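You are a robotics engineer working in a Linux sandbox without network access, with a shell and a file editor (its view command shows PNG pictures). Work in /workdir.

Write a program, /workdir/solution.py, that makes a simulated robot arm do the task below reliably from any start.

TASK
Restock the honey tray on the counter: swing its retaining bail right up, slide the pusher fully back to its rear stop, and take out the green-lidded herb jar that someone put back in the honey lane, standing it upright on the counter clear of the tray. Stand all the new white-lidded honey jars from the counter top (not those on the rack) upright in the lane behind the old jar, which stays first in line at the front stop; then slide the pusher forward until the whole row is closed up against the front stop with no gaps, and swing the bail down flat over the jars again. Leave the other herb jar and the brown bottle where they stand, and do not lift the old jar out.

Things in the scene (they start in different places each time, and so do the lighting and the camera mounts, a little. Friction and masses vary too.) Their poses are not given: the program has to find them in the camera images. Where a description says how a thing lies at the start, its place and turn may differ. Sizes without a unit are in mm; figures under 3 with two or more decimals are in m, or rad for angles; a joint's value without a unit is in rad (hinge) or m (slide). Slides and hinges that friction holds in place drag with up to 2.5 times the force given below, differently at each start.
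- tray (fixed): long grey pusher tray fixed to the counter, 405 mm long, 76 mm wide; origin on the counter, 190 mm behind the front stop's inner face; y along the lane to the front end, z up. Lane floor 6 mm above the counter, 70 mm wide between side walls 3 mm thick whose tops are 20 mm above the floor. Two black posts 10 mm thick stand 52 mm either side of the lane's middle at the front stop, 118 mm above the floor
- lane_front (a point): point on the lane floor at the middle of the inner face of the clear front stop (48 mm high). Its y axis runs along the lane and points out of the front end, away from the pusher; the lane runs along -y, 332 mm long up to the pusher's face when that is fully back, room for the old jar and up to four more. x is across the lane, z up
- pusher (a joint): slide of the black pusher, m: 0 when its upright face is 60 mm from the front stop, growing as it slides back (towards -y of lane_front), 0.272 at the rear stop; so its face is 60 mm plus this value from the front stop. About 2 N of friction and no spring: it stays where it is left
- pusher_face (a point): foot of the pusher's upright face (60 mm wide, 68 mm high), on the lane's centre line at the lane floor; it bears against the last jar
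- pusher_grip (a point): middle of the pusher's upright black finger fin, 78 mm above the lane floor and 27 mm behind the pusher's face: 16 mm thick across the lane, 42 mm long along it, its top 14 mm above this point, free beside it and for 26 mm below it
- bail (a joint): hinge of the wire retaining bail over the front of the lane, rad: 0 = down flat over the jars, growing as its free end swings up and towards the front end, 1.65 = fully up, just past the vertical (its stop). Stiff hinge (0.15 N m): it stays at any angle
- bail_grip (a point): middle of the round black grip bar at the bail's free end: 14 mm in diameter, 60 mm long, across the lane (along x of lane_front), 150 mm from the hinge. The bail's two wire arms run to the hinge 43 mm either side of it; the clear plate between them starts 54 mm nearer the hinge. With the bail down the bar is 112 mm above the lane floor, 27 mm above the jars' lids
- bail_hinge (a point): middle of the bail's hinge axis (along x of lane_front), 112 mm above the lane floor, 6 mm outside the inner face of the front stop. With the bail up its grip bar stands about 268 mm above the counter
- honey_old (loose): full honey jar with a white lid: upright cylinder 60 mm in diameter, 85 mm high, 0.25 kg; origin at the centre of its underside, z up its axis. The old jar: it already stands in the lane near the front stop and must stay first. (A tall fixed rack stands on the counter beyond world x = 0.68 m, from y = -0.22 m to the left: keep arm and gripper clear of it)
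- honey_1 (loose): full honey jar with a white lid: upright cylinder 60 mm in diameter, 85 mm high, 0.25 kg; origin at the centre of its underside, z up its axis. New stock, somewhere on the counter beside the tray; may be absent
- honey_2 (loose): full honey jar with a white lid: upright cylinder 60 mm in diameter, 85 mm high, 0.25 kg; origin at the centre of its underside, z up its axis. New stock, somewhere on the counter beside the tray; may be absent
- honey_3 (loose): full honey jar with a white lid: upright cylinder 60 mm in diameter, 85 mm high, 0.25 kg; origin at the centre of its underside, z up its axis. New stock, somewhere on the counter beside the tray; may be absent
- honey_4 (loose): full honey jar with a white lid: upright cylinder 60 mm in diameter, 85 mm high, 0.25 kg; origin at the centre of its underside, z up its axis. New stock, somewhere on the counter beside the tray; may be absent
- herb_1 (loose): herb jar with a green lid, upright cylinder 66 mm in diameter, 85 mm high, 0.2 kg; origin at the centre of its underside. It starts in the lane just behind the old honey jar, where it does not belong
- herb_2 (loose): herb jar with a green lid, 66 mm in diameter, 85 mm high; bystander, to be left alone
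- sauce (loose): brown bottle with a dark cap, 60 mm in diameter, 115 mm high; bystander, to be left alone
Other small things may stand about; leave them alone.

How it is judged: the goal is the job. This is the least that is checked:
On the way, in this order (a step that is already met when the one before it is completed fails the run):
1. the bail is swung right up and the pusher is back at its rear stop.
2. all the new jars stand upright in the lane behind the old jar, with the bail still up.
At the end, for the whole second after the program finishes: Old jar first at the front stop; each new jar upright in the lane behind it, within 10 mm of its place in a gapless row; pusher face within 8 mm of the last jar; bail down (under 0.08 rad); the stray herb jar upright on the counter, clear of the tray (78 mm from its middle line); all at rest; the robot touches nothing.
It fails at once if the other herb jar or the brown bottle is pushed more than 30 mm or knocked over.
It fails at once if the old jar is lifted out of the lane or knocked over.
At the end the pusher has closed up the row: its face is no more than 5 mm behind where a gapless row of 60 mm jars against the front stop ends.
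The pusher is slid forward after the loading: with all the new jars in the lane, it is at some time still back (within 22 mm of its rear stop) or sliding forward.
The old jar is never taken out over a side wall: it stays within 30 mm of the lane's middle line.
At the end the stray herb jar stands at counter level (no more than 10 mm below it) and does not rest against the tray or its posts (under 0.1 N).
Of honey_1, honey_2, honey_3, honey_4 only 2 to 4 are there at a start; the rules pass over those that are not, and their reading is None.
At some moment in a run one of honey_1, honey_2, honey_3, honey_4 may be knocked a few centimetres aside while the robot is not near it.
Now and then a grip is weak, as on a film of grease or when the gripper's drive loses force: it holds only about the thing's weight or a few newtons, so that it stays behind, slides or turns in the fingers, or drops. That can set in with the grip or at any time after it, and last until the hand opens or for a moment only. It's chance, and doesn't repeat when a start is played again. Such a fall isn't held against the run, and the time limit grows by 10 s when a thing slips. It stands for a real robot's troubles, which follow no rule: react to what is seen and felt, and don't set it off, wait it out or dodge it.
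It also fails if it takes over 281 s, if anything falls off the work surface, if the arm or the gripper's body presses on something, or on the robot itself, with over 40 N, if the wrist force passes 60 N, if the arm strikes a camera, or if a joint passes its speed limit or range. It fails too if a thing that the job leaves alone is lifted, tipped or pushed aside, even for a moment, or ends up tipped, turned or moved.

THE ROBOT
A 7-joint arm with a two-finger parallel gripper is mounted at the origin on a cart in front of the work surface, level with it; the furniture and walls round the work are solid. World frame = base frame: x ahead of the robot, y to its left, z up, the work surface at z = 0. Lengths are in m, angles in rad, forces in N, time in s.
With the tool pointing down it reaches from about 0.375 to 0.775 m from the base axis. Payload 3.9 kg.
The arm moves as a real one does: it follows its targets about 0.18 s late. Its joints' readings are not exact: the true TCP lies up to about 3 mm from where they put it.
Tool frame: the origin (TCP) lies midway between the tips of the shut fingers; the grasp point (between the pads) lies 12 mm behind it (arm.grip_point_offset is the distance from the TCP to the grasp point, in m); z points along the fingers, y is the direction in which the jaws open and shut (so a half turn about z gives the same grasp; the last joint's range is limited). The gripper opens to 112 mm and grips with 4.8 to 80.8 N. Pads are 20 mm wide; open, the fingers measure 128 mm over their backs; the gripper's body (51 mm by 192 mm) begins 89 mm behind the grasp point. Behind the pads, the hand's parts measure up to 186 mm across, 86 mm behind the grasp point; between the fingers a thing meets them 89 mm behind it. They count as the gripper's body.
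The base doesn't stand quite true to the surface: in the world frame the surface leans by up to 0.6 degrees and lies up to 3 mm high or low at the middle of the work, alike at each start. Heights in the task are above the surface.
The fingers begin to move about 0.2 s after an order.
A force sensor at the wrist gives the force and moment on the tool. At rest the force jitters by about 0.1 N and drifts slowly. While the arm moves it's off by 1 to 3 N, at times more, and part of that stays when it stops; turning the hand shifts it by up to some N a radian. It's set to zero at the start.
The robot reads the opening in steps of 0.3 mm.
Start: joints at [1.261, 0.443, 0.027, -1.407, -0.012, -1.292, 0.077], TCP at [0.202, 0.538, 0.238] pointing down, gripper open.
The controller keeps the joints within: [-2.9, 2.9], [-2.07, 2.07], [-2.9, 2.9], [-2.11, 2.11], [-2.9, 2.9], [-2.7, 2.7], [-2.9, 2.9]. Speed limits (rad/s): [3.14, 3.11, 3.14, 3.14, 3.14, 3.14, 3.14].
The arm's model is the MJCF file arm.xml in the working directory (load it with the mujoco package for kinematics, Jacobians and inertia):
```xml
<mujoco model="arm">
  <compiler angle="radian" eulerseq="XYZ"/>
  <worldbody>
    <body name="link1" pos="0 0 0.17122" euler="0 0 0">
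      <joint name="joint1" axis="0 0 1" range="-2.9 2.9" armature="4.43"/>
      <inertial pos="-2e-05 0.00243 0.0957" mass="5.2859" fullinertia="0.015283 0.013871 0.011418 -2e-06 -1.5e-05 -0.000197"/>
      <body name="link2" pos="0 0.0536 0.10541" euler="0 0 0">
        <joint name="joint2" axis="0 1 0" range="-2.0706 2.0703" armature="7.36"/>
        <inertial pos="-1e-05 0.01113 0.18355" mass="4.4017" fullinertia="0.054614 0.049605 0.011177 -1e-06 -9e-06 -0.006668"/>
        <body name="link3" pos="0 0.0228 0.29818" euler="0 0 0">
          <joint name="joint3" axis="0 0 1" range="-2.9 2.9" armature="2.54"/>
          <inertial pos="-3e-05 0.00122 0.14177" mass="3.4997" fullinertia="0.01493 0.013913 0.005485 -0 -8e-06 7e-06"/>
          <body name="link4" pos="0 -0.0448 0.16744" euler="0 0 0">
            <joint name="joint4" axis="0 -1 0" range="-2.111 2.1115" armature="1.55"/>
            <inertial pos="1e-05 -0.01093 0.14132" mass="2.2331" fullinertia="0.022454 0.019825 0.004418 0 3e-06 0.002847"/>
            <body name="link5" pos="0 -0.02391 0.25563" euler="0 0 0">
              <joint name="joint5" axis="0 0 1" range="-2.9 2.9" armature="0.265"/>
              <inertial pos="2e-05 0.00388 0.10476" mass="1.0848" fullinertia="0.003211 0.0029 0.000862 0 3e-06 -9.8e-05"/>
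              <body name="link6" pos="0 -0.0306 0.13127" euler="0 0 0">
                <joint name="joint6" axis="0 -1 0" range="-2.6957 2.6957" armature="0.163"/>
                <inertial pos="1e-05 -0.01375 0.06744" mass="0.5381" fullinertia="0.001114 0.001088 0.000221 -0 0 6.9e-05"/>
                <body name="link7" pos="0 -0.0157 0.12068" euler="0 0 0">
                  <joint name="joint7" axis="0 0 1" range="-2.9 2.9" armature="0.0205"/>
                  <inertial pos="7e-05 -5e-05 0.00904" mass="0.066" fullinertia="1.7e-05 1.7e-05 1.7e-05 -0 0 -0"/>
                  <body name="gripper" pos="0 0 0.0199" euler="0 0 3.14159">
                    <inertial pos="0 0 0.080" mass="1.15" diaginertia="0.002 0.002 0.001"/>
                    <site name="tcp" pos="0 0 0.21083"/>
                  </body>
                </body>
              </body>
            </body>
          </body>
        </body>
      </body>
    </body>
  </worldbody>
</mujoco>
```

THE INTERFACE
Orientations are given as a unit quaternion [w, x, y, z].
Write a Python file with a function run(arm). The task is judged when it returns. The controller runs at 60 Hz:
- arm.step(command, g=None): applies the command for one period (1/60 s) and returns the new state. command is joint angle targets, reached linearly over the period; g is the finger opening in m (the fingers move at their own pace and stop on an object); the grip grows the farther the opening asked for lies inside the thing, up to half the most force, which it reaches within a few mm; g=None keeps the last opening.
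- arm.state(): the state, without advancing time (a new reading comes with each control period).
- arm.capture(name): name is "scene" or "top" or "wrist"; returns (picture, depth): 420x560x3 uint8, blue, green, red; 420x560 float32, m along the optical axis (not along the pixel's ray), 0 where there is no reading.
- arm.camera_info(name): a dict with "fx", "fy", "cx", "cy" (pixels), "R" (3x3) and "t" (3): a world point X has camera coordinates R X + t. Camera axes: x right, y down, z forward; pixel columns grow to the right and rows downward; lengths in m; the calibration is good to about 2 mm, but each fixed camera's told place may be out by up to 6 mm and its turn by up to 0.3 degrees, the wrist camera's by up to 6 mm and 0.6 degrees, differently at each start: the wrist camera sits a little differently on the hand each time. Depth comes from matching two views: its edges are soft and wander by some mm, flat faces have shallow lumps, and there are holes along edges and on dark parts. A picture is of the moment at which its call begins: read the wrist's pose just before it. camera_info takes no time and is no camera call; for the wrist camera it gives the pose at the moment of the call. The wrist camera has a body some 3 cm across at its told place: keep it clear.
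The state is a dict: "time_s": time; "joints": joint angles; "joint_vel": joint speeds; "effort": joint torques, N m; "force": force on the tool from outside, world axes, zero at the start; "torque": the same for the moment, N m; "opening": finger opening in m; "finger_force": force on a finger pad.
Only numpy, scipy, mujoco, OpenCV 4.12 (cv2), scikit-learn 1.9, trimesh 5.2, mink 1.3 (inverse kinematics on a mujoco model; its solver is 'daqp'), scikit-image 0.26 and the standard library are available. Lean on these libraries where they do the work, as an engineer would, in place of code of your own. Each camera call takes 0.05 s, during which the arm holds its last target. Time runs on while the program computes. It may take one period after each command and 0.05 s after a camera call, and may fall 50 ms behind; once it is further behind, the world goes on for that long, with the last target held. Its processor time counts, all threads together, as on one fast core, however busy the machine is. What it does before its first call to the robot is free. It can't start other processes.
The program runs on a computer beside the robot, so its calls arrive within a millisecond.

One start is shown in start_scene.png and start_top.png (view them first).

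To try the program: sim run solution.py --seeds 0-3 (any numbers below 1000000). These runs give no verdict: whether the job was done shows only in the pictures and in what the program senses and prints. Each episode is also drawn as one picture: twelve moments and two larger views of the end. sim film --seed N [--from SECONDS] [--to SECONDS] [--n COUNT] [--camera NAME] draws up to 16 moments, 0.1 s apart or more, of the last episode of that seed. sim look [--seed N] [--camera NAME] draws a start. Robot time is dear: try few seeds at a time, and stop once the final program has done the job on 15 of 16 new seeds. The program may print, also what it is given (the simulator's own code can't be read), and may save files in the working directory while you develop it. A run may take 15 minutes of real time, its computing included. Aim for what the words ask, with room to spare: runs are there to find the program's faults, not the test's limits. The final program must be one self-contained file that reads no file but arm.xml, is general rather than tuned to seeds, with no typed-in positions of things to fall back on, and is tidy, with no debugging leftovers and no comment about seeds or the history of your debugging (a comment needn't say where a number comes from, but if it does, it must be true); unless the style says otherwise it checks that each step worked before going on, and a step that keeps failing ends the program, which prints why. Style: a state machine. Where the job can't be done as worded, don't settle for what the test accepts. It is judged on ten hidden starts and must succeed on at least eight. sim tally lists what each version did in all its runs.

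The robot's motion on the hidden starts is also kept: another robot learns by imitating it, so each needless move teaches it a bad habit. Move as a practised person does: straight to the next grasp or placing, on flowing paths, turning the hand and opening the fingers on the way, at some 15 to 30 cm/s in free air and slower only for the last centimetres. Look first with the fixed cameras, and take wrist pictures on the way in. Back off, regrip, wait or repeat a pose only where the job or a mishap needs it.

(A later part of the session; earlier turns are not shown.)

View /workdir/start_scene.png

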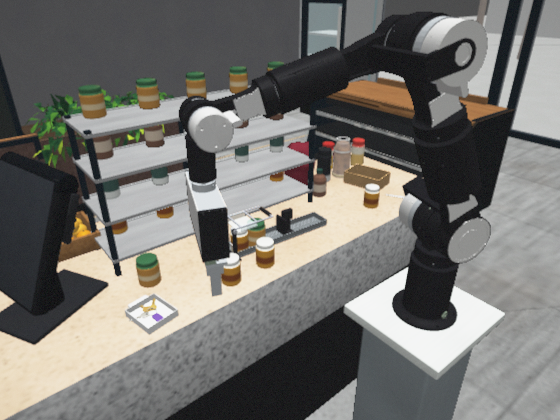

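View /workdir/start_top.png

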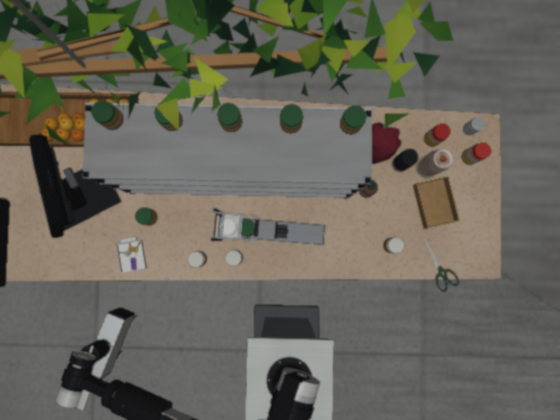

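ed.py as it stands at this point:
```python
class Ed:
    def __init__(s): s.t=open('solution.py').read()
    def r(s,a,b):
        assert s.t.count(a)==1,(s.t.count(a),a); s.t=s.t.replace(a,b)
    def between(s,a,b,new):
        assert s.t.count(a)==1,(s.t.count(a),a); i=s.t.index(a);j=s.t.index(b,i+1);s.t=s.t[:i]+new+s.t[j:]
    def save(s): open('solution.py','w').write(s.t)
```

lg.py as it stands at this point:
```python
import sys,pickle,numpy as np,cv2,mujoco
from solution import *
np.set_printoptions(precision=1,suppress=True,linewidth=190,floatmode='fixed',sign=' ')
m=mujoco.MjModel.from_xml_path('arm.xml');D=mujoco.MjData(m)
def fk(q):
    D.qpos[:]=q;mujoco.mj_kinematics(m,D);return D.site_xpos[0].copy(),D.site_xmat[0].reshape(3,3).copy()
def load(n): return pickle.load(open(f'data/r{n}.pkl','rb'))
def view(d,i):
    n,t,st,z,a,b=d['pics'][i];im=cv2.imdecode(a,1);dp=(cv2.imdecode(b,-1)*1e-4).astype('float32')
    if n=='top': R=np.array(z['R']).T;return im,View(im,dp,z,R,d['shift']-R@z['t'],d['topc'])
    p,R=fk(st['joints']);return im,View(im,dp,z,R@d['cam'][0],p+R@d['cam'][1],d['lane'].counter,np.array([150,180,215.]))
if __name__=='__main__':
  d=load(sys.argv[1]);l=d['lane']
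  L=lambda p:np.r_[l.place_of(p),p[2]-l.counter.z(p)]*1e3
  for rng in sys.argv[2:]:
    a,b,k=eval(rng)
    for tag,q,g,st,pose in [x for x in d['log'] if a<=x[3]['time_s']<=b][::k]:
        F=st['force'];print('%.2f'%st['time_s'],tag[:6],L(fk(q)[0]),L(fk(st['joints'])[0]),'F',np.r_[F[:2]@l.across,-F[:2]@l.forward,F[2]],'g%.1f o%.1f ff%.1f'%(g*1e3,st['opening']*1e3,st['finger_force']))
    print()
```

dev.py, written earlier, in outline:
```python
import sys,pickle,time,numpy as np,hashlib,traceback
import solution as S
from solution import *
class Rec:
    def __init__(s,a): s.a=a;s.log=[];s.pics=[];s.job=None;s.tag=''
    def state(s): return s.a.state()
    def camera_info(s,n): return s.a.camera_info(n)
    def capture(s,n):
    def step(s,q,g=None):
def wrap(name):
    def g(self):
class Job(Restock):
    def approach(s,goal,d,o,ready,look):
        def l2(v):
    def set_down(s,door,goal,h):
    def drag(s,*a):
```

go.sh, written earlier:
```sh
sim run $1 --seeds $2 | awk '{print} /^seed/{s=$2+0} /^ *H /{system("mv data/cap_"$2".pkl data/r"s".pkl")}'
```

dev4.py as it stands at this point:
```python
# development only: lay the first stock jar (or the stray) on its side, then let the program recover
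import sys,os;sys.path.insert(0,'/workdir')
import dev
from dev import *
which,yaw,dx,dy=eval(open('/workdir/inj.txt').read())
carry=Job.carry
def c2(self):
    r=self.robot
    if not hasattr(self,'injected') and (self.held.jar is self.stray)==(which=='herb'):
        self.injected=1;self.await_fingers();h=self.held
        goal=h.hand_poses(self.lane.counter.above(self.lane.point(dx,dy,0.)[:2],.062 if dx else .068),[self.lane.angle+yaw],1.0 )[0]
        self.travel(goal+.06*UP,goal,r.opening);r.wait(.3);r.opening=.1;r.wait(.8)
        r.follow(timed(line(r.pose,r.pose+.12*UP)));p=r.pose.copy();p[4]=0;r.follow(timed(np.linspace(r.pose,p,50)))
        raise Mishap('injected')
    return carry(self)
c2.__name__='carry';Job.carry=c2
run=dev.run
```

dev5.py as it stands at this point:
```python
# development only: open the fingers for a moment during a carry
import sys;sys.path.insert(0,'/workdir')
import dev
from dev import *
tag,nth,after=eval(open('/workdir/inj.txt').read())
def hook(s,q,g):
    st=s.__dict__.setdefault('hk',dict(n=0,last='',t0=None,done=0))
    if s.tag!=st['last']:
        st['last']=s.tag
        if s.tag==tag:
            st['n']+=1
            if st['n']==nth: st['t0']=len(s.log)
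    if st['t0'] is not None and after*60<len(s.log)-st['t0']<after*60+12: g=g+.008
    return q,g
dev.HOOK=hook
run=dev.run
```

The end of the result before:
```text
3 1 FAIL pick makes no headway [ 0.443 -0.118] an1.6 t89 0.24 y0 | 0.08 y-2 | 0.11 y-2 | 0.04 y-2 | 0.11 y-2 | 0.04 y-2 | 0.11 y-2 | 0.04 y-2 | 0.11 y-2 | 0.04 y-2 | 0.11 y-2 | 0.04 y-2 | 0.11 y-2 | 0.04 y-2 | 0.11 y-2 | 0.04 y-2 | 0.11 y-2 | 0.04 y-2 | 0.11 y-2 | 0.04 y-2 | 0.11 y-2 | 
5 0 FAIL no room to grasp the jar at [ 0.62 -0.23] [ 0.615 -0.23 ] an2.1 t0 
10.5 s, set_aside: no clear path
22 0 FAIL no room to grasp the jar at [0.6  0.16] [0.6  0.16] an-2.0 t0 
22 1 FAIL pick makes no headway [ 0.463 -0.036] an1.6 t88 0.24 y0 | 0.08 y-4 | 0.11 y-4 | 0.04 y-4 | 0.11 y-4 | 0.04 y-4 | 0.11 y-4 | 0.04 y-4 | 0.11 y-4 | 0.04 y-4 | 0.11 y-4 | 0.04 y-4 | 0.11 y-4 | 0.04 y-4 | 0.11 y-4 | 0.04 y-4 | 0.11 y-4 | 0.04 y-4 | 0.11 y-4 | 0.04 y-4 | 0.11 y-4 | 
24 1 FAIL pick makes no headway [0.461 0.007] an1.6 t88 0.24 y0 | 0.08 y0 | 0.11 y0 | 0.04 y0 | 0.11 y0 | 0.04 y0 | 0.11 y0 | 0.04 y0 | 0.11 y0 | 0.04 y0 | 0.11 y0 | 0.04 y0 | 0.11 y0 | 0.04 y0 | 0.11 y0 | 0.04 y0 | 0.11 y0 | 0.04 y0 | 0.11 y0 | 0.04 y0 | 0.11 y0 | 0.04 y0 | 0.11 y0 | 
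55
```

```bash
cd /workdir && cat > e.py <<'EOF'
from ed import Ed
e=Ed()
e.r("obstacles, also=None):","obstacles, also=()):")
e.r("`also` holds, for each pose, a second one that must be possible too.","Each array in `also` holds, for each pose, another that must be possible too.")
e.r("np.stack([poses] if also is None else [poses, also], 1)","np.stack([poses, *also], 1)")
e.r('''        doors = poses - np.pad(JAR_APPROACH * hand_rotation(poses)[:, :, 2], ((0, 0), (0, 3)))
''','')
e.r("None if jar.upright else doors)","() if jar.upright else [backed_off(poses, JAR_APPROACH)])")
e.r("        regrasps = None\n","        next_grasp = ()\n")
e.r('''            regrasps = np.array([grasp_pose(centre, yaw, -np.sign(held.axis[0]) * STAND_UP_LEAN)
                                 for centre, yaw in zip(centres, yaws)])
''','''            grasps = np.array([grasp_pose(centre, yaw, -np.sign(held.axis[0]) * STAND_UP_LEAN)
                               for centre, yaw in zip(centres, yaws)])
            next_grasp = grasps, backed_off(grasps, JAR_APPROACH)
''')
e.r("self.obstacles(), regrasps)","self.obstacles(), next_grasp)")
e.r('''def grasp_pose(point, yaw, lean=0.0):
    """The hand pose that has its grasp point at `point`."""
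    pose = np.r_[point, yaw, lean, 0]
    return pose + shift(GRIP_DEPTH * hand_rotation(pose)[:, 2])
''','''def backed_off(poses, depth):
    """One hand pose or an array of them, drawn back along the fingers."""
    poses = np.array(poses)
    poses[..., :3] -= depth * hand_rotation(poses)[..., 2]
    return poses


def grasp_pose(point, yaw, lean=0.0):
    """The hand pose that has its grasp point at `point`."""
    return backed_off(np.r_[point, yaw, lean, 0], -GRIP_DEPTH)
''')
e.r("door = goal - shift(depth * hand_rotation(goal)[:, 2])","door = backed_off(goal, depth)")
e.r("        poses[:, :3] += (GRIP_DEPTH - higher[:, None]) * hand_rotation(poses)[:, :, 2]\n","        poses = backed_off(poses, higher[:, None] - GRIP_DEPTH)\n")
e.r("(0.0, 8), (0.3, 9), (-0.3, 10))","(0.0, 14), (0.3, 15), (-0.3, 16))")
e.save()
EOF
python e.py
(timeout 1500 python t6.py "[3,22,24,8,30,31,32,33]" > o0.txt &  timeout 1500 python t6.py "range(34,42)" > o1.txt & timeout 1500 python t6.py "range(42,50)" >o2.txt; wait); cat o0.txt o1.txt o2.txt | grep -v " ok "; cat o?.txt | grep -c " ok "
```

```text
22 0 FAIL no room to grasp the jar at [0.6  0.16] [0.6  0.16] an-2.0 t0 
10.5 s, set_aside: no clear path
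10.5 s, set_aside: no clear path
36 0 FAIL no room to grasp the jar at [0.62 0.06] [0.615 0.055] an2.4 t0 
0.1 s, pick: no clear path
37 1 FAIL no free spot on the counter that the hand can reach [0.476 0.026] an1.7 t3 0.24 y0
42 1 FAIL no free spot on the counter that the hand can reach [ 0.509 -0.007] an1.6 t4 0.24 y0
46 0 FAIL no free spot on the counter that the hand can reach [ 0.465 -0.38 ] an2.1 t5 0.24 y-154
43
```

```bash
cd /workdir && cat > e.py <<'EOF'
from ed import Ed
e=Ed()
e.r("def free_spots(self, radius):","def free_spots(self, radius, count):")
e.r('''"""Spots for the held jar with this much room, and their costs: best near by and out of the way."""''','''"""Some `count` spots with this much room, and their costs: best near by and out of the way."""''')
e.r("chosen = chosen[:30] + chosen[30::max(1, len(chosen) // 25)]","chosen = chosen[:count // 2] + chosen[count // 2::max(1, 2 * len(chosen) // count)]")
e.r("self.free_spots(0.058 if lay_down else 0.045)","self.free_spots(0.055, 400) if lay_down else self.free_spots(0.045, 56)")
e.save()
EOF
python e.py; timeout 900 python t6.py "[37,42,46]" ; echo "('honey',-3.14,0,.22)" > inj.txt; sh go.sh dev4.py 25
```

```text
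0.1 s, pick: no clear path
37 0 ok [0.57 0.04] an2.0 t28 0.29 y-25 | 0.33 y20 | 0.33 y-5 | 0.14 y-185 lean0.80 | 0.35 y10 lean-0.77 | 0.17 y-50 | 0.35 y0
37 1 ok [0.476 0.026] an1.7 t26 0.24 y0 | 0.33 y-5 | 0.14 y-185 lean0.80 | 0.35 y10 lean-0.77 | 0.17 y-50 | 0.35 y0
42 0 ok [0.585 0.235] an2.8 t17 0.24 y-114 lean0.80 roll-0.30 | 0.35 y30 lean-0.77 | 0.23 y70 | 0.38 y0 T0.12
42 1 FAIL no free spot on the counter that the hand can reach [ 0.509 -0.007] an1.6 t4 0.24 y0
46 0 ok [ 0.465 -0.38 ] an2.1 t21 0.24 y-154 | 0.06 y-3 | 0.09 y-3 lean0.80 | 0.08 y-10 lean-0.77 | 0.13 y-10 | 0.11 y0
46 1 ok [ 0.532 -0.144] an4.8 t14 0.24 y0 lean0.60 | 0.11 y-10 lean-0.97 | 0.13 y-10 | 0.11 y0
seed 25: stopped at 25.67 s: the arm or the gripper's body pressed on something with over 40 N (arm wrist2 on bail_c2) (25.67 s, 0.17 s of it while the program computed)
  peaks (forces smoothed over 0.04 s; joint_speed as a share of its limit): {'wrist_N': 34.21, 'joint_speed': 0.4}
seed 25 drawn, picture: /workdir/pics/film_102_25.png
1 run
```

```bash
cd /workdir && sed -i 's/\[self.lane.angle+yaw\],1.0 )/[self.lane.angle+yaw],-1.0 if dx==0 else 1.0)/' dev4.py; echo "('honey',-3.14,0,.18)" > inj.txt; sh go.sh dev4.py 24
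```

```text
seed 24: ran (65.86 s, 0.42 s of it while the program computed)
  peaks (forces smoothed over 0.04 s; joint_speed as a share of its limit): {'wrist_N': 29.55, 'joint_speed': 0.61}
  printed:
    30.1 s, carry: injected
    done: bail at 0.011 rad, pusher face at 0.1785 m, 2 new jars
    raise_bail 0.0-6.3 F14 corr[ 4.3 -7.  -0.9] stop1 x0.7 b-17.9 z254.1 | pull_pusher 6.3-12.1 F20 corr[ 0. -6.  0.] stop1 x-0.4 b359.8 z74.5 | pick 12.1-14.7 F13 corr[ 0.1 -0.2 -0.1] | set_aside 14.7-17.7 F12 ff40.4 dz-0.5 | pick 17.7-21.1 F11 corr[ 3.   7.1 -1.4] | recover 30.1-31.1 F2 | pick 31.1-33.2 F2 corr[ 0.1 -3.  -0.4] | set_aside 33.2-38.8 F5 ff40.3 dz2.4 | pick 38.8-41.3 F4 corr[ 1.1 -0.1  0.8] | load 41.3-44.2 F17 ff40.4 dz0.9 | pick 44.2-47.5 F18 corr[1.4 2.1 1.8] | load 47.5-51.0 F19 ff40.4 dz0.4 | close_row 51.0-56.5 F30 corr[0. 0. 0.] stop1 x-0.6 b204.9 z74.4 | lower_bail 56.5-63.1 F17 corr[0. 0. 0.] stop1 x-0.5 b143.9 z102.4 | inspect 63.1-64.2 F16
    H 3b5927
seed 24 drawn, picture: /workdir/pics/film_103_24.png
1 run
```

View /workdir/pics/film_103_24.png

```bash
cd /workdir && python lg.py 24 54,56.8,6 2.6,6.5,8
```

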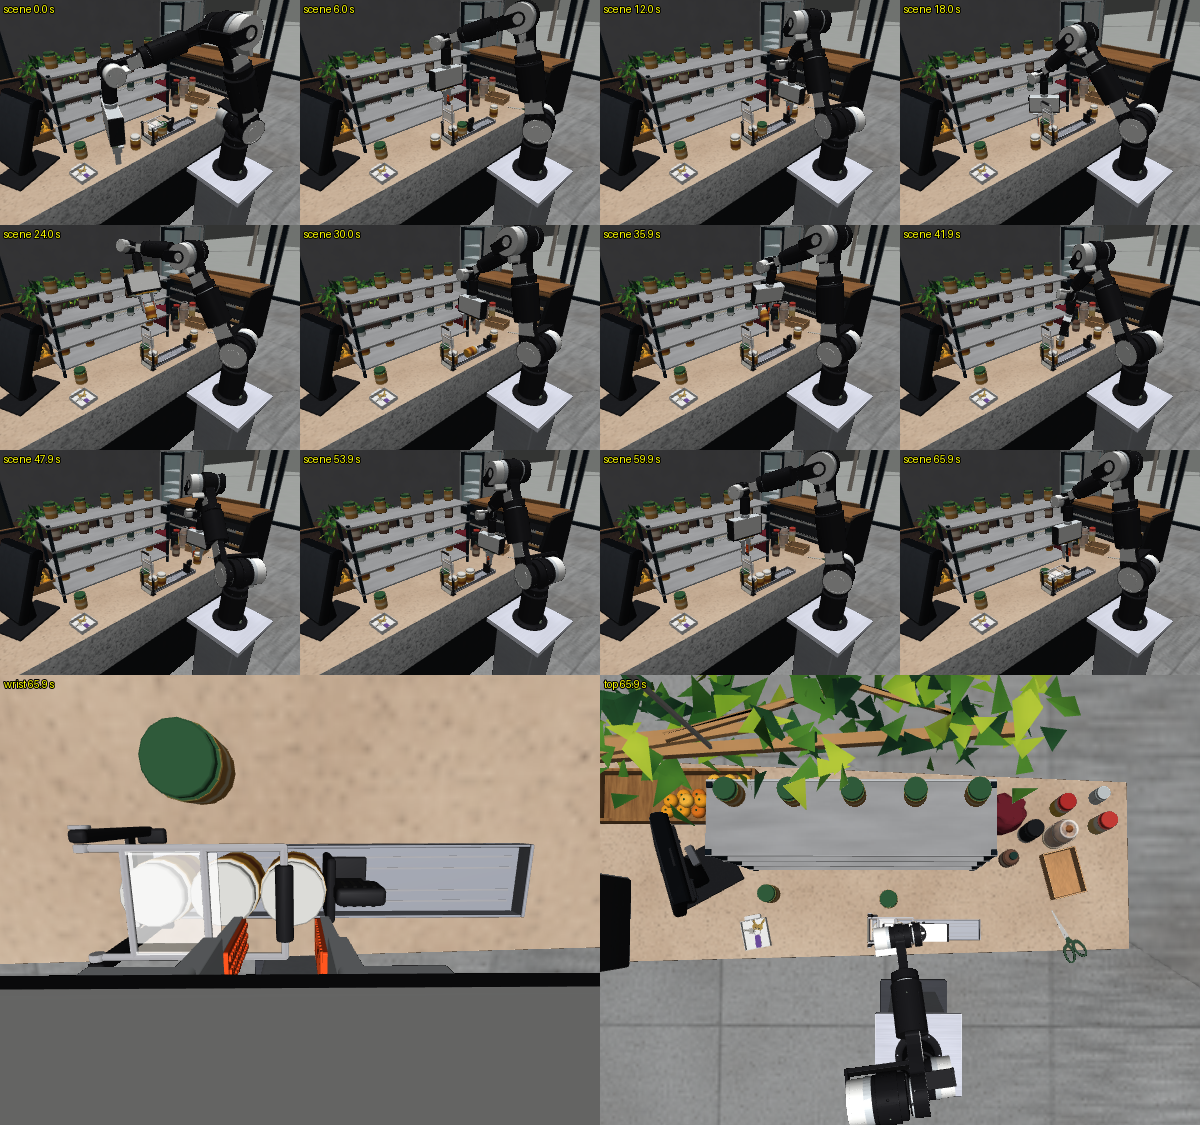

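```text
54.00 close_ [ -0.1 349.6  72.2] [ -0.4 357.9  72.1] F [-1.4  2.6 10.6] g15.6 o15.8 ff13.7
54.10 close_ [ -0.1 340.0  72.4] [ -0.4 356.9  71.8] F [-2.9  5.4 28.7] g15.6 o15.8 ff14.4
54.20 close_ [ -0.2 329.0  72.7] [ -0.4 350.8  71.2] F [-2.5  5.5 28.7] g15.6 o15.8 ff14.7
54.30 close_ [ -0.2 318.0  73.1] [ -0.4 341.3  71.2] F [-1.7  5.0 23.8] g15.6 o15.8 ff14.6
54.40 close_ [ -0.2 307.0  73.4] [ -0.4 330.6  71.1] F [-0.9  3.9 19.5] g15.6 o15.8 ff14.5
54.50 close_ [ -0.2 296.0  73.7] [ -0.4 319.5  71.1] F [  0.2   4.9  16.5] g15.6 o15.8 ff14.4
54.60 close_ [ -0.2 285.0  73.9] [ -0.4 308.5  71.1] F [  0.4   5.3  13.4] g15.6 o15.8 ff14.4
54.70 close_ [ -0.2 274.0  74.1] [ -0.4 297.4  71.0] F [  0.4   4.8  10.4] g15.6 o15.8 ff14.4
54.80 close_ [ -0.2 263.0  74.2] [ -0.4 286.4  71.0] F [ 1.8  5.3  8.3] g15.6 o15.8 ff14.3
54.90 close_ [ -0.2 252.0  74.3] [ -0.5 275.3  70.9] F [ 1.6  5.3  6.9] g15.6 o15.8 ff14.3
55.00 close_ [ -0.2 241.0  74.4] [ -0.5 264.3  70.9] F [ 2.4  5.5  5.5] g15.6 o15.8 ff14.4
55.10 close_ [ -0.2 230.2  74.4] [ -0.5 253.3  70.8] F [ 2.4  5.7  3.1] g15.6 o15.8 ff14.4
55.20 close_ [ -0.2 221.7  74.4] [ -0.5 242.4  70.8] F [ 1.9  4.6  2.2] g15.6 o15.8 ff14.3
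55.30 close_ [ -0.1 215.9  74.4] [ -0.5 232.7  70.7] F [ 2.4  5.2 -0.0] g15.6 o15.8 ff14.2
55.40 close_ [ -0.1 212.1  74.4] [ -0.5 225.1  70.7] F [ 1.6  4.8  1.5] g15.6 o15.8 ff14.1
55.50 close_ [ -0.1 209.5  74.4] [ -0.5 219.7  70.7] F [ 2.1  7.4  0.7] g15.6 o15.8 ff14.1
55.60 close_ [ -0.1 207.8  74.4] [ -0.5 216.1  70.6] F [ 2.0  5.3  0.7] g15.6 o15.8 ff14.2
55.70 close_ [ -0.1 206.5  74.4] [ -0.5 213.6  70.6] F [ 1.9  5.4  1.0] g15.6 o15.8 ff14.2
55.80 close_ [ -0.1 205.4  74.4] [ -0.5 212.0  70.6] F [ 2.2  5.4  0.5] g15.6 o15.8 ff14.2
55.90 close_ [ -0.1 204.3  74.4] [ -0.5 210.7  70.6] F [ 2.3  5.4  0.8] g15.6 o15.8 ff14.2
56.00 close_ [ -0.1 203.2  74.4] [ -0.5 209.5  70.6] F [ 2.5  6.1  0.4] g15.6 o15.8 ff14.3
56.10 close_ [ -0.1 202.1  74.4] [ -0.5 208.4  70.6] F [ 2.4  6.1  0.5] g15.6 o15.8 ff14.3
56.20 close_ [ -0.1 201.0  74.4] [ -0.5 207.4  70.6] F [ 2.1  6.3  0.3] g15.6 o15.8 ff14.3
56.30 close_ [ -0.1 199.9  74.4] [ -0.5 206.3  70.6] F [ 1.9  6.0  0.5] g15.6 o15.8 ff14.3
56.40 close_ [ -0.1 198.8  74.4] [ -0.5 205.2  70.6] F [ 2.2  6.1  0.3] g15.6 o15.8 ff14.3
56.50 close_ [ -0.1 204.9  74.4] [ -0.6 204.9  70.6] F [ 2.6 17.0 -0.4] g15.6 o15.8 ff14.6
56.65 lower_ [ -0.1 204.9  74.4] [ -0.5 205.0  70.6] F [ 2.8  8.9 -0.3] g38.0 o15.8 ff13.7
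56.75 lower_ [ -0.1 204.9  74.4] [ -0.7 204.9  70.5] F [ 0.5  0.1  0.3] g38.0 o18.6 ff0.0

2.65 raise_ [-10.2 125.2 192.5] [-25.1  98.4 198.7] F [ 0.1  0.8  1.2] g38.0 o37.8 ff0.0
2.78 raise_ [ -3.1 138.8 171.5] [-14.9 118.9 193.3] F [ 1.3 -0.6  0.3] g38.0 o37.8 ff0.0
2.92 raise_ [ -0.9 142.6 142.3] [ -3.5 131.9 178.9] F [ 1.0 -0.1  0.9] g38.0 o37.8 ff0.0
3.05 raise_ [ -0.0 144.0 123.2] [   0.1  138.7  153.2] F [ 0.9  0.4  0.3] g38.0 o37.8 ff0.0
3.18 raise_ [ -0.0 144.0 112.2] [   1.0  141.3  131.9] F [ 0.0  0.4 -0.0] g38.0 o37.8 ff0.0
3.32 raise_ [ -0.0 144.0 105.8] [   1.1  142.1  118.1] F [ 0.4 -0.5  0.1] g38.0 o37.8 ff0.0
3.45 raise_ [   0.0  144.0  104.0] [   0.6  142.9  109.3] F [-0.1  0.6 -0.1] g38.0 o37.8 ff0.0
3.58 raise_ [ -0.0 144.0 104.0] [   0.3  143.3  105.5] F [ 0.1 -0.2 -0.3] g13.7 o37.8 ff0.0
3.72 raise_ [   0.0  144.0  104.0] [   0.2  144.0  104.6] F [-0.1 -0.3 -0.1] g13.7 o35.4 ff0.0
3.85 raise_ [ -0.0 144.0 104.0] [   0.2  144.1  104.4] F [-0.2 -0.4  0.1] g13.7 o20.3 ff0.0
3.98 raise_ [ -0.0 144.0 104.0] [   0.1  144.1  104.2] F [-0.3 -1.5  0.2] g13.7 o14.1 ff0.7
4.12 raise_ [ -0.0 144.0 104.5] [   0.1  144.1  104.2] F [-0.4 -2.6  1.3] g13.7 o13.8 ff7.0
4.25 raise_ [ -0.0 143.9 109.8] [   0.1  144.1  104.2] F [-0.4 -2.6  1.1] g13.7 o13.8 ff7.1
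4.38 raise_ [   0.0  142.9  122.2] [ -0.1 144.1 104.9] F [ 6.6 -3.6 -2.6] g13.7 o13.8 ff7.1
4.52 raise_ [   0.1  139.2  141.2] [ -0.1 143.7 114.4] F [ 7.0 -7.3 -3.0] g13.7 o13.8 ff7.1
4.65 raise_ [   0.2  131.8  162.6] [   0.0  141.3  131.1] F [  4.3 -12.4  -4.6] g13.7 o13.8 ff7.6
4.78 raise_ [   0.3  121.2  182.7] [   0.1  135.4  151.2] F [ 5.2 -8.2 -5.0] g13.7 o13.8 ff7.4
4.92 raise_ [   0.4  107.8  200.9] [   0.2  126.0  171.1] F [ 5.6 -5.8 -6.6] g13.7 o13.8 ff7.4
5.05 raise_ [   0.5   91.8  217.0] [   0.2  114.3  190.0] F [ 4.7  3.2  0.5] g13.7 o13.8 ff7.7
5.18 raise_ [   0.5   73.7  230.6] [   0.3  100.4  207.1] F [ 3.0  6.8  3.1] g13.7 o13.8 ff7.9
5.32 raise_ [   0.6   53.7  241.3] [   0.4   84.6  221.8] F [ 2.5  9.0  8.7] g13.7 o13.8 ff8.4
5.45 raise_ [   0.6   32.5  249.0] [   0.5   65.8  233.6] F [ 0.2  5.9  7.6] g13.7 o13.8 ff8.0
5.58 raise_ [   0.6   11.9  253.1] [   0.5   44.6  243.5] F [ 0.5  1.6 -0.7] g13.7 o13.8 ff7.6
5.72 raise_ [  0.6  -2.7 254.2] [   0.6   23.6  250.4] F [-0.5  2.2  2.3] g13.7 o13.8 ff7.6
5.85 raise_ [  0.6 -11.5 254.2] [   0.7    5.6  253.3] F [-1.5  0.4  2.1] g13.7 o13.8 ff7.3
5.98 raise_ [  0.6 -16.7 253.9] [  0.7  -6.5 253.7] F [-1.8  1.4  2.0] g13.7 o13.8 ff7.2
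6.12 raise_ [  0.6 -19.7 253.7] [  0.7 -13.4 253.7] F [-1.8  1.8  1.7] g13.7 o13.8 ff7.2
6.25 raise_ [  0.6 -21.5 253.5] [  0.7 -17.4 253.6] F [-1.5  1.7  2.0] g13.7 o13.8 ff7.2
6.38 pull_p [  0.6 -17.5 254.1] [  0.7 -19.4 253.6] F [-0.6  1.5  0.8] g38.0 o13.8 ff7.1
```

```bash
cd /workdir && cat > dev5.py <<'EOF'
# development only: loosen the fingers for a while at chosen moments after a grip
import sys;sys.path.insert(0,'/workdir')
import dev
from dev import *
todo=eval(open('/workdir/inj.txt').read())
def hook(s,q,g):
    st=s.__dict__.setdefault('hk',dict(todo=list(todo),t0=None,held=0))
    if not s.log or not st['todo']: return q,g
    tag,after,dur,dg=st['todo'][0];ff=s.log[-1][3]['finger_force']
    if st['t0'] is None:
        st['held']=st['held']+1 if s.tag==tag and ff>3 else 0
        if st['held']>after*60: st['t0']=len(s.log)
    elif len(s.log)-st['t0']<dur*60 : g=g+dg
    else: st['todo'].pop(0);st['t0']=None;st['held']=0
    return q,g
dev.HOOK=hook
run=dev.run
EOF
echo "[('raise_bail',.7,.5,.004),('pull_pusher',.7,.6,.004),('load',.8,2.5,.0023),('close_row',.7,.25,.004),('lower_bail',1.2,.6,.004)]" > inj.txt; sh go.sh dev5.py 65
```

```text
seed 65: ran (59.94 s, 0.47 s of it while the program computed)
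  peaks (forces smoothed over 0.04 s; joint_speed as a share of its limit): {'wrist_N': 33.7, 'joint_speed': 0.45}
  printed:
    11.3 s, pull_pusher: it slipped out of the fingers
    53.7 s, inspect: bail at 0.11 rad, pusher face at 0.179 m
    done: bail at 0.008 rad, pusher face at 0.1789 m, 2 new jars
    raise_bail 0.0-6.1 F14 corr[ 1.4 -1.5 -1. ] stop1 x1.0 b-17.9 z254.2 | pull_pusher 6.1-11.3 F25 corr[0. 0. 0.] | recover 11.3-12.8 F2 | pull_pusher 12.8-16.9 F23 corr[0. 0. 0.] stop1 x-1.1 b367.1 z71.9 | pick 16.9-19.6 F14 corr[-3.2 -2.9 -0.4] | set_aside 19.6-23.8 F10 ff40.4 dz0.9 | pick 23.8-26.1 F7 corr[ 2.2 -7.4  0.3] | load 26.1-29.9 F16 ff16.8 dz-0.4 | pick 29.9-33.7 F15 corrNone | pick 33.7-35.0 F2 corr[-0.7  0.2 -0. ] | load 35.0-39.5 F18 ff40.4 dz0.4 | close_row 39.5-45.3 F34 corr[0. 0. 0.] stop1 x-1.5 b198.1 z71.5 | lower_bail 45.3-52.5 F15 corr[0. 0. 0.] stop0 x0.3 b143.2 z97.9 | inspect 52.5-53.7 F4 | recover 53.7-54.7 F2 | lower_bail 54.7-57.2 F16 corr[0. 0. 0.] stop1 x-0.1 b143.7 z108.8 | inspect 57.2-58.4 F16
    H e3eb57
seed 65 drawn, picture: /workdir/pics/film_104_65.png
1 run
```

```bash
cd /workdir && python lg.py 65 26,30,8 43.2,45.5,6 49.5,52.7,8 15,17,8 31.5,35,10
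```

View /workdir/pics/film_104_65.png

```text
26.00 pick [  96.5  496.7   38.3] [  97.8  494.9   45.0] F [ 0.4  0.2 -0.1] g86.0 o86.0 ff0.0
26.18 load [  96.5  496.7   38.3] [  97.3  495.0   39.4] F [ 0.4  0.0 -0.0] g57.0 o86.0 ff0.0
26.32 load [  96.5  496.7   38.3] [  97.0  495.9   38.9] F [ 0.4 -0.1  0.2] g57.0 o81.9 ff0.0
26.45 load [  96.5  496.7   38.3] [  96.8  496.5   38.6] F [ 0.2  0.1  0.2] g57.0 o66.4 ff0.0
26.58 load [  96.5  496.7   38.8] [  96.7  496.6   38.5] F [ 0.2 -0.7  2.0] g57.0 o59.5 ff40.4
26.72 load [  96.5  496.7   47.7] [  96.7  496.6   38.5] F [ 0.1 -0.7  2.0] g57.0 o59.5 ff40.4
26.85 load [  96.5  496.6   70.8] [  92.8  495.7   40.1] F [ 0.0 -0.2 -4.2] g57.0 o59.5 ff40.4
27.03 load [  95.5  492.5  105.6] [  93.1  495.9   70.6] F [-0.2 -0.4 -1.4] g57.0 o59.5 ff40.4
27.17 load [  92.0  478.5  139.9] [  92.1  495.5   95.9] F [ 0.9  1.3 -3.0] g57.0 o59.5 ff40.4
27.30 load [  85.0  450.9  163.4] [  88.8  486.4  125.7] F [ 0.2  2.5 -2.2] g57.0 o59.5 ff40.4
27.43 load [  76.1  415.7  170.9] [  87.1  464.1  153.4] F [ 0.5  0.5 -0.7] g59.3 o59.5 ff40.4
27.57 load [  67.0  379.7  167.6] [  79.9  430.9  166.1] F [ 1.0 -0.5 -1.7] g59.3 o59.5 ff40.4
27.70 load [  58.1  344.3  159.9] [  69.2  394.9  166.4] F [ 0.3 -0.4 -1.7] g59.3 o59.9 ff16.9
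27.83 load [  49.2  308.9  152.2] [  60.6  359.3  160.5] F [ 1.0 -0.5 -2.1] g59.3 o59.9 ff16.8
27.97 load [  40.2  273.5  144.4] [  51.9  323.9  153.1] F [ 0.9  0.2 -1.8] g59.3 o59.9 ff16.8
28.10 load [  31.3  238.2  136.7] [  43.3  288.5  145.5] F [ 0.4  1.0 -1.2] g59.3 o59.9 ff16.8
28.23 load [  22.4  202.8  129.0] [  34.7  253.0  137.8] F [-0.8 -0.1 -2.5] g59.3 o59.9 ff16.8
28.37 load [  13.4  167.4  121.2] [  26.5  217.6  131.5] F [ 0.0  0.8 -2.8] g59.3 o59.9 ff16.8
28.50 load [   4.9  133.6  113.0] [  18.8  181.8  126.8] F [-0.3 -0.2 -3.5] g59.3 o59.9 ff16.8
28.68 load [   0.5  113.4   93.8] [   8.6  138.5  115.0] F [ 0.2 -1.0 -1.6] g59.3 o59.9 ff16.8
28.82 load [ -0.0 108.1  73.2] [   5.0  121.0  100.7] F [ 0.6 -1.0 -0.7] g59.3 o59.9 ff16.8
28.95 load [ -0.0 106.1  60.8] [   2.0  112.4   80.5] F [ 0.8  0.1 -2.8] g59.3 o59.9 ff16.8
29.08 load [ -0.0 104.9  53.5] [   0.9  108.6   65.2] F [-0.8 -0.0 -2.5] g59.3 o59.9 ff16.8
29.22 load [ -0.0 104.1  49.2] [   0.4  106.3   56.1] F [ 0.1  0.4 -2.8] g59.3 o59.9 ff16.8
29.35 load [ -0.0 103.7  46.7] [   0.2  104.7   50.9] F [ 0.3 -0.0 -2.4] g59.3 o59.9 ff16.8
29.48 load [ -0.0 103.5  45.1] [   0.1  104.0   47.8] F [ 0.5  0.5 -2.3] g59.3 o59.9 ff16.8
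29.62 load [ -0.0 103.2  43.7] [   0.1  103.5   45.8] F [ 0.2 -0.2 -2.7] g59.3 o59.9 ff16.8
29.75 load [ -0.0 103.0  42.2] [   0.1  103.2   44.2] F [ 0.2  0.1 -2.4] g59.3 o59.9 ff16.8
29.99 pick [   0.0  102.9   43.6] [   0.1  103.2   43.6] F [-0.3  0.5 14.5] g78.3 o59.9 ff16.9

43.20 close_ [ -0.7 275.1  74.2] [ -1.4 298.3  70.8] F [ 0.6  0.8  1.9] g15.6 o17.9 ff0.0
43.30 close_ [ -0.7 264.1  74.2] [ -1.5 286.9  70.7] F [ 2.3  3.7 -1.7] g15.6 o19.3 ff1.4
43.40 close_ [ -0.7 253.1  74.2] [ -2.1 274.7  70.8] F [ 1.6  3.5 -0.6] g15.6 o19.3 ff1.3
43.50 close_ [ -0.7 242.1  74.1] [ -1.6 262.5  71.0] F [ 10.4   3.6 -12.2] g15.6 o16.2 ff6.9
43.60 close_ [ -0.5 231.3  73.9] [ -1.5 251.1  71.4] F [ 12.5   3.4 -29.3] g15.6 o15.8 ff15.1
43.70 close_ [ -0.3 222.4  73.5] [ -1.5 240.2  72.0] F [ 10.5   3.1 -30.7] g15.6 o15.8 ff15.8
43.80 close_ [ -0.2 216.4  73.0] [ -1.5 230.2  72.4] F [  8.9   3.8 -31.7] g15.6 o15.8 ff16.1
43.90 close_ [ -0.1 212.4  72.6] [ -1.5 222.5  72.3] F [  6.9   3.1 -24.6] g15.6 o15.8 ff16.1
44.00 close_ [   0.0  209.7   72.3] [ -1.5 217.0  72.3] F [  5.4   3.3 -20.4] g15.6 o15.8 ff16.0
44.10 close_ [   0.1  207.9   72.0] [ -1.5 213.2  72.2] F [  3.9   3.4 -16.8] g15.6 o15.8 ff15.9
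44.20 close_ [   0.1  206.6   71.8] [ -1.5 210.6  72.2] F [  2.8   3.6 -16.0] g15.6 o15.8 ff15.2
44.30 close_ [   0.1  205.5   71.6] [ -1.4 208.7  72.2] F [ -0.5   3.1 -10.5] g15.6 o15.8 ff14.6
44.40 close_ [   0.1  204.4   71.5] [ -1.4 207.2  72.1] F [-3.3  3.2 -4.5] g15.6 o15.8 ff14.4
44.50 close_ [   0.1  203.3   71.5] [ -1.4 205.9  72.1] F [-5.5  3.4 -0.4] g15.6 o15.8 ff14.3
44.60 close_ [   0.0  202.2   71.5] [ -1.4 204.8  72.1] F [-5.4  3.9  0.4] g15.6 o15.8 ff14.3
44.70 close_ [ -0.0 201.1  71.5] [ -1.4 203.6  72.1] F [-5.0  4.1  0.2] g15.6 o15.8 ff14.3
44.80 close_ [ -0.1 200.0  71.5] [ -1.4 202.6  72.1] F [-4.9  4.0  0.4] g15.6 o15.8 ff14.4
44.90 close_ [ -0.1 198.9  71.5] [ -1.4 201.5  72.1] F [-5.1  4.2  0.1] g15.6 o15.8 ff14.4
45.00 close_ [ -0.2 197.8  71.5] [ -1.4 200.4  72.1] F [-4.9  4.2  0.3] g15.6 o15.8 ff14.4
45.10 close_ [ -0.2 196.7  71.5] [ -1.4 199.3  72.1] F [-4.9  4.2 -0.4] g15.6 o15.8 ff14.4
45.20 close_ [ -0.2 195.6  71.5] [ -1.5 198.2  72.1] F [-4.1  7.1 -0.6] g15.6 o15.8 ff14.5
45.30 close_ [ -0.3 194.5  71.5] [ -1.5 198.1  72.1] F [-2.3 14.5 -0.1] g15.6 o15.8 ff14.6
45.45 lower_ [ -0.3 198.1  71.5] [ -1.5 198.1  72.1] F [-2.5 14.9  0.4] g38.0 o15.8 ff14.6

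49.50 lower_ [   0.1   33.4  254.3] [ -0.6   2.5 255.3] F [ 3.3 -1.8 12.1] g13.7 o13.8 ff7.1
49.63 lower_ [   0.2   54.8  246.9] [ -0.5  22.8 251.7] F [ 3.0 -1.0  8.1] g13.7 o13.8 ff7.1
49.77 lower_ [   0.2   74.8  236.3] [ -0.5  44.2 244.7] F [ 3.6 -0.2  4.6] g13.7 o13.8 ff7.1
49.90 lower_ [   0.2   92.9  222.7] [ -0.5  64.5 234.7] F [ 3.7 -0.8  2.5] g13.7 o13.8 ff7.1
50.03 lower_ [   0.3  108.8  206.5] [ -0.6  83.3 221.9] F [ 2.7 -1.3  2.5] g13.7 o13.8 ff7.1
50.17 lower_ [   0.3  122.1  188.1] [ -0.7  99.9 206.7] F [ 1.6 -1.0  1.8] g17.6 o13.8 ff7.1
50.30 lower_ [   0.3  132.4  167.9] [ -0.7 113.6 191.7] F [ 0.3 -4.0 -0.1] g17.6 o13.8 ff7.1
50.43 lower_ [   0.3  139.4  146.8] [ -0.9 125.0 173.6] F [-0.2 -1.0  1.5] g17.6 o17.2 ff0.5
50.57 lower_ [   0.3  142.7  129.9] [ -1.0 133.1 153.2] F [ 0.4 -0.5  0.7] g17.6 o17.5 ff0.3
50.70 lower_ [   0.3  143.8  119.3] [ -1.2 137.7 135.3] F [-0.8 -0.0  0.9] g17.6 o17.5 ff0.5
50.83 lower_ [   0.3  144.0  113.1] [ -0.9 140.5 122.8] F [-0.1 -0.9  1.1] g13.7 o17.5 ff0.5
50.97 lower_ [   0.3  144.0  109.4] [ -0.6 141.5 115.1] F [-2.9 -9.0 -1.3] g13.7 o15.5 ff4.3
51.10 lower_ [   0.3  143.9  107.2] [ -0.7 141.6 110.5] F [-1.6 -4.8  0.4] g13.7 o13.8 ff2.3
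51.23 lower_ [   0.2  143.8  105.7] [ -0.7 142.0 107.8] F [-1.4 -3.6  0.6] g13.7 o13.8 ff1.8
51.37 lower_ [   0.2  143.7  104.2] [ -0.7 142.3 106.0] F [-2.9 -4.2  0.9] g13.7 o13.8 ff2.1
51.50 lower_ [   0.2  143.6  102.8] [ -0.7 142.5 104.5] F [-2.7 -2.9  1.1] g13.7 o13.8 ff1.6
51.63 lower_ [   0.2  143.5  101.3] [ -0.0 142.6 103.1] F [ 0.0 -0.4  0.6] g13.7 o13.8 ff0.3
51.77 lower_ [   0.2  143.4   99.8] [   0.4  142.7  101.7] F [ 0.0 -1.9  1.1] g13.7 o13.8 ff0.9
51.90 lower_ [   0.2  143.3   98.6] [   0.4  142.9  100.2] F [-0.1 -1.1  1.1] g13.7 o13.8 ff0.7
52.03 lower_ [   0.2  143.3   98.0] [   0.3  143.1   99.0] F [ 0.3 -1.0  1.2] g13.7 o13.8 ff0.5
52.17 lower_ [   0.2  143.3   97.9] [   0.3  143.1   98.2] F [ 0.2 -0.7  1.2] g13.7 o13.8 ff0.5
52.30 lower_ [   0.2  143.3   97.9] [   0.3  143.1   97.9] F [ 0.5 -0.8  1.0] g13.7 o13.8 ff0.5
52.43 lower_ [   0.2  143.3   97.9] [   0.3  143.1   97.9] F [ 0.4 -0.8  1.1] g13.7 o13.8 ff0.5
52.57 inspec [   0.2  143.3   97.9] [   0.3  143.2   97.9] F [-0.7 -3.4  0.8] g38.0 o13.8 ff1.8
52.70 inspec [   0.2  143.3   97.9] [   0.3  143.3   97.9] F [-0.0 -0.1  0.4] g38.0 o14.1 ff0.0

15.00 pull_p [ -0.3 310.3  72.4] [ -1.1 292.1  71.9] F [-6.8 -3.5 13.2] g15.7 o15.8 ff13.0
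15.13 pull_p [ -0.5 328.9  72.6] [ -1.1 304.0  71.9] F [-7.8 -3.8 19.4] g15.7 o15.8 ff13.1
15.27 pull_p [ -0.6 342.4  73.0] [ -1.2 320.7  71.9] F [-2.3 -2.0 22.9] g15.7 o15.8 ff12.7
15.40 pull_p [ -0.6 350.4  73.4] [ -1.2 335.1  72.0] F [ 3.2 -2.6 11.7] g15.7 o15.8 ff12.7
15.53 pull_p [ -0.5 355.1  73.5] [ -1.3 344.7  72.2] F [ 7.9 -2.3 -4.5] g15.7 o15.8 ff12.8
15.67 pull_p [ -0.4 357.8  73.4] [ -1.2 350.5  72.2] F [ 4.9 -1.8 -0.5] g15.7 o15.8 ff13.0
15.80 pull_p [ -0.4 359.6  73.4] [ -1.1 354.1  72.2] F [ 2.1 -2.7 -0.3] g15.7 o15.8 ff13.2
15.93 pull_p [ -0.4 361.0  73.3] [ -1.1 357.4  72.3] F [ 2.8 -2.1 -6.7] g15.7 o15.8 ff12.7
16.07 pull_p [ -0.3 362.5  73.2] [ -1.1 360.1  72.3] F [  3.0  -2.3 -11.0] g15.7 o15.8 ff12.6
16.20 pull_p [ -0.3 364.0  73.0] [ -1.1 362.2  72.3] F [  3.0  -2.0 -14.2] g15.7 o15.8 ff12.6
16.33 pull_p [ -0.3 365.4  72.7] [ -1.1 363.9  72.3] F [  2.5  -2.1 -15.3] g15.7 o15.8 ff12.6
16.47 pull_p [ -0.2 366.9  72.5] [ -1.1 365.4  72.3] F [  1.9  -2.1 -15.0] g15.7 o15.8 ff12.6
16.60 pull_p [ -0.2 368.4  72.2] [ -1.1 366.9  72.3] F [  0.7  -2.3 -13.2] g15.7 o15.8 ff12.7
16.73 pull_p [ -0.2 369.8  72.0] [ -1.1 367.0  72.3] F [-1.2 -7.9 -8.2] g15.7 o15.8 ff12.7
16.87 pull_p [ -0.2 371.3  71.9] [ -1.1 367.1  72.2] F [ -2.0 -12.2  -5.1] g15.7 o15.8 ff12.7

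31.51 pick [  59.7   16.5  246.1] [  55.3   31.3  234.3] F [ 1.4 -0.5  0.4] g86.0 o86.0 ff0.0
31.68 pick [  60.3    3.8  258.4] [  58.9   17.5  247.5] F [ 1.0  0.4  0.0] g86.0 o86.0 ff0.0
31.84 pick [ 58.2  -8.0 270.3] [  59.5    4.8  259.9] F [-0.2  0.7  0.2] g86.0 o86.0 ff0.0
32.01 pick [ 53.6 -18.9 281.0] [ 57.5  -7.0 271.7] F [-0.8  1.0  0.5] g86.0 o86.0 ff0.0
32.17 pick [ 46.6 -29.1 290.0] [ 52.9 -17.9 282.2] F [ 0.3  0.2  0.4] g86.0 o86.0 ff0.0
32.34 pick [ 37.3 -38.7 297.3] [ 46.1 -28.2 289.1] F [ 0.3 -0.0  2.0] g86.0 o86.0 ff0.0
32.51 pick [ 25.8 -47.7 302.3] [ 37.0 -37.8 292.9] F [ 1.5 -0.8  1.1] g86.0 o86.0 ff0.0
32.67 pick [ 11.8 -56.4 304.1] [ 27.0 -48.1 299.5] F [ 0.6 -0.4  1.4] g86.0 o86.0 ff0.0
32.84 pick [ -4.7 -64.5 300.5] [ 12.5 -56.4 302.1] F [ 0.5  1.0  0.3] g86.0 o86.0 ff0.0
33.01 pick [-22.5 -71.8 286.4] [ -4.1 -64.2 298.2] F [ 0.1 -0.1  0.2] g86.0 o86.0 ff0.0
33.17 pick [-35.9 -76.4 254.1] [-21.2 -71.7 283.6] F [-0.2 -1.2  0.3] g86.0 o86.0 ff0.0
33.34 pick [-38.0 -77.1 209.8] [-33.4 -76.5 254.1] F [ 0.6 -0.4 -0.0] g86.0 o86.0 ff0.0
33.56 pick [-38.0 -77.1 164.2] [-36.7 -78.1 202.4] F [ 0.5 -1.6 -1.4] g86.0 o86.0 ff0.0
33.77 pick [-37.9 -77.2 149.7] [-37.4 -77.5 163.3] F [-0.7  0.3 -0.9] g86.0 o86.0 ff0.0
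33.94 pick [-31.7 -83.3 146.9] [-37.1 -77.9 153.3] F [ 0.2  0.5  0.7] g86.0 o86.0 ff0.0
34.11 pick [ -13.1 -100.7  138.6] [-30.5 -84.4 146.8] F [-0.2  0.9  1.0] g86.0 o86.0 ff0.0
34.27 pick [  -6.5 -106.7  118.9] [ -14.1 -100.8  137.7] F [ 0.6 -0.3  0.5] g86.0 o86.0 ff0.0
34.44 pick [  -6.5 -106.7   81.6] [  -7.6 -107.3  117.0] F [ 0.7 -0.1  1.6] g86.0 o86.0 ff0.0
34.61 pick [  -6.5 -106.7   56.3] [  -5.7 -109.2   84.8] F [-0.2  0.3 -0.2] g86.0 o86.0 ff0.0
34.77 pick [  -6.5 -106.7   43.3] [  -6.2 -108.7   59.1] F [-0.0  0.2  0.1] g86.0 o86.0 ff0.0
34.94 pick [  -6.5 -106.7   37.4] [  -6.8 -108.1   44.9] F [ 0.3  0.2  0.1] g86.0 o86.0 ff0.0
```

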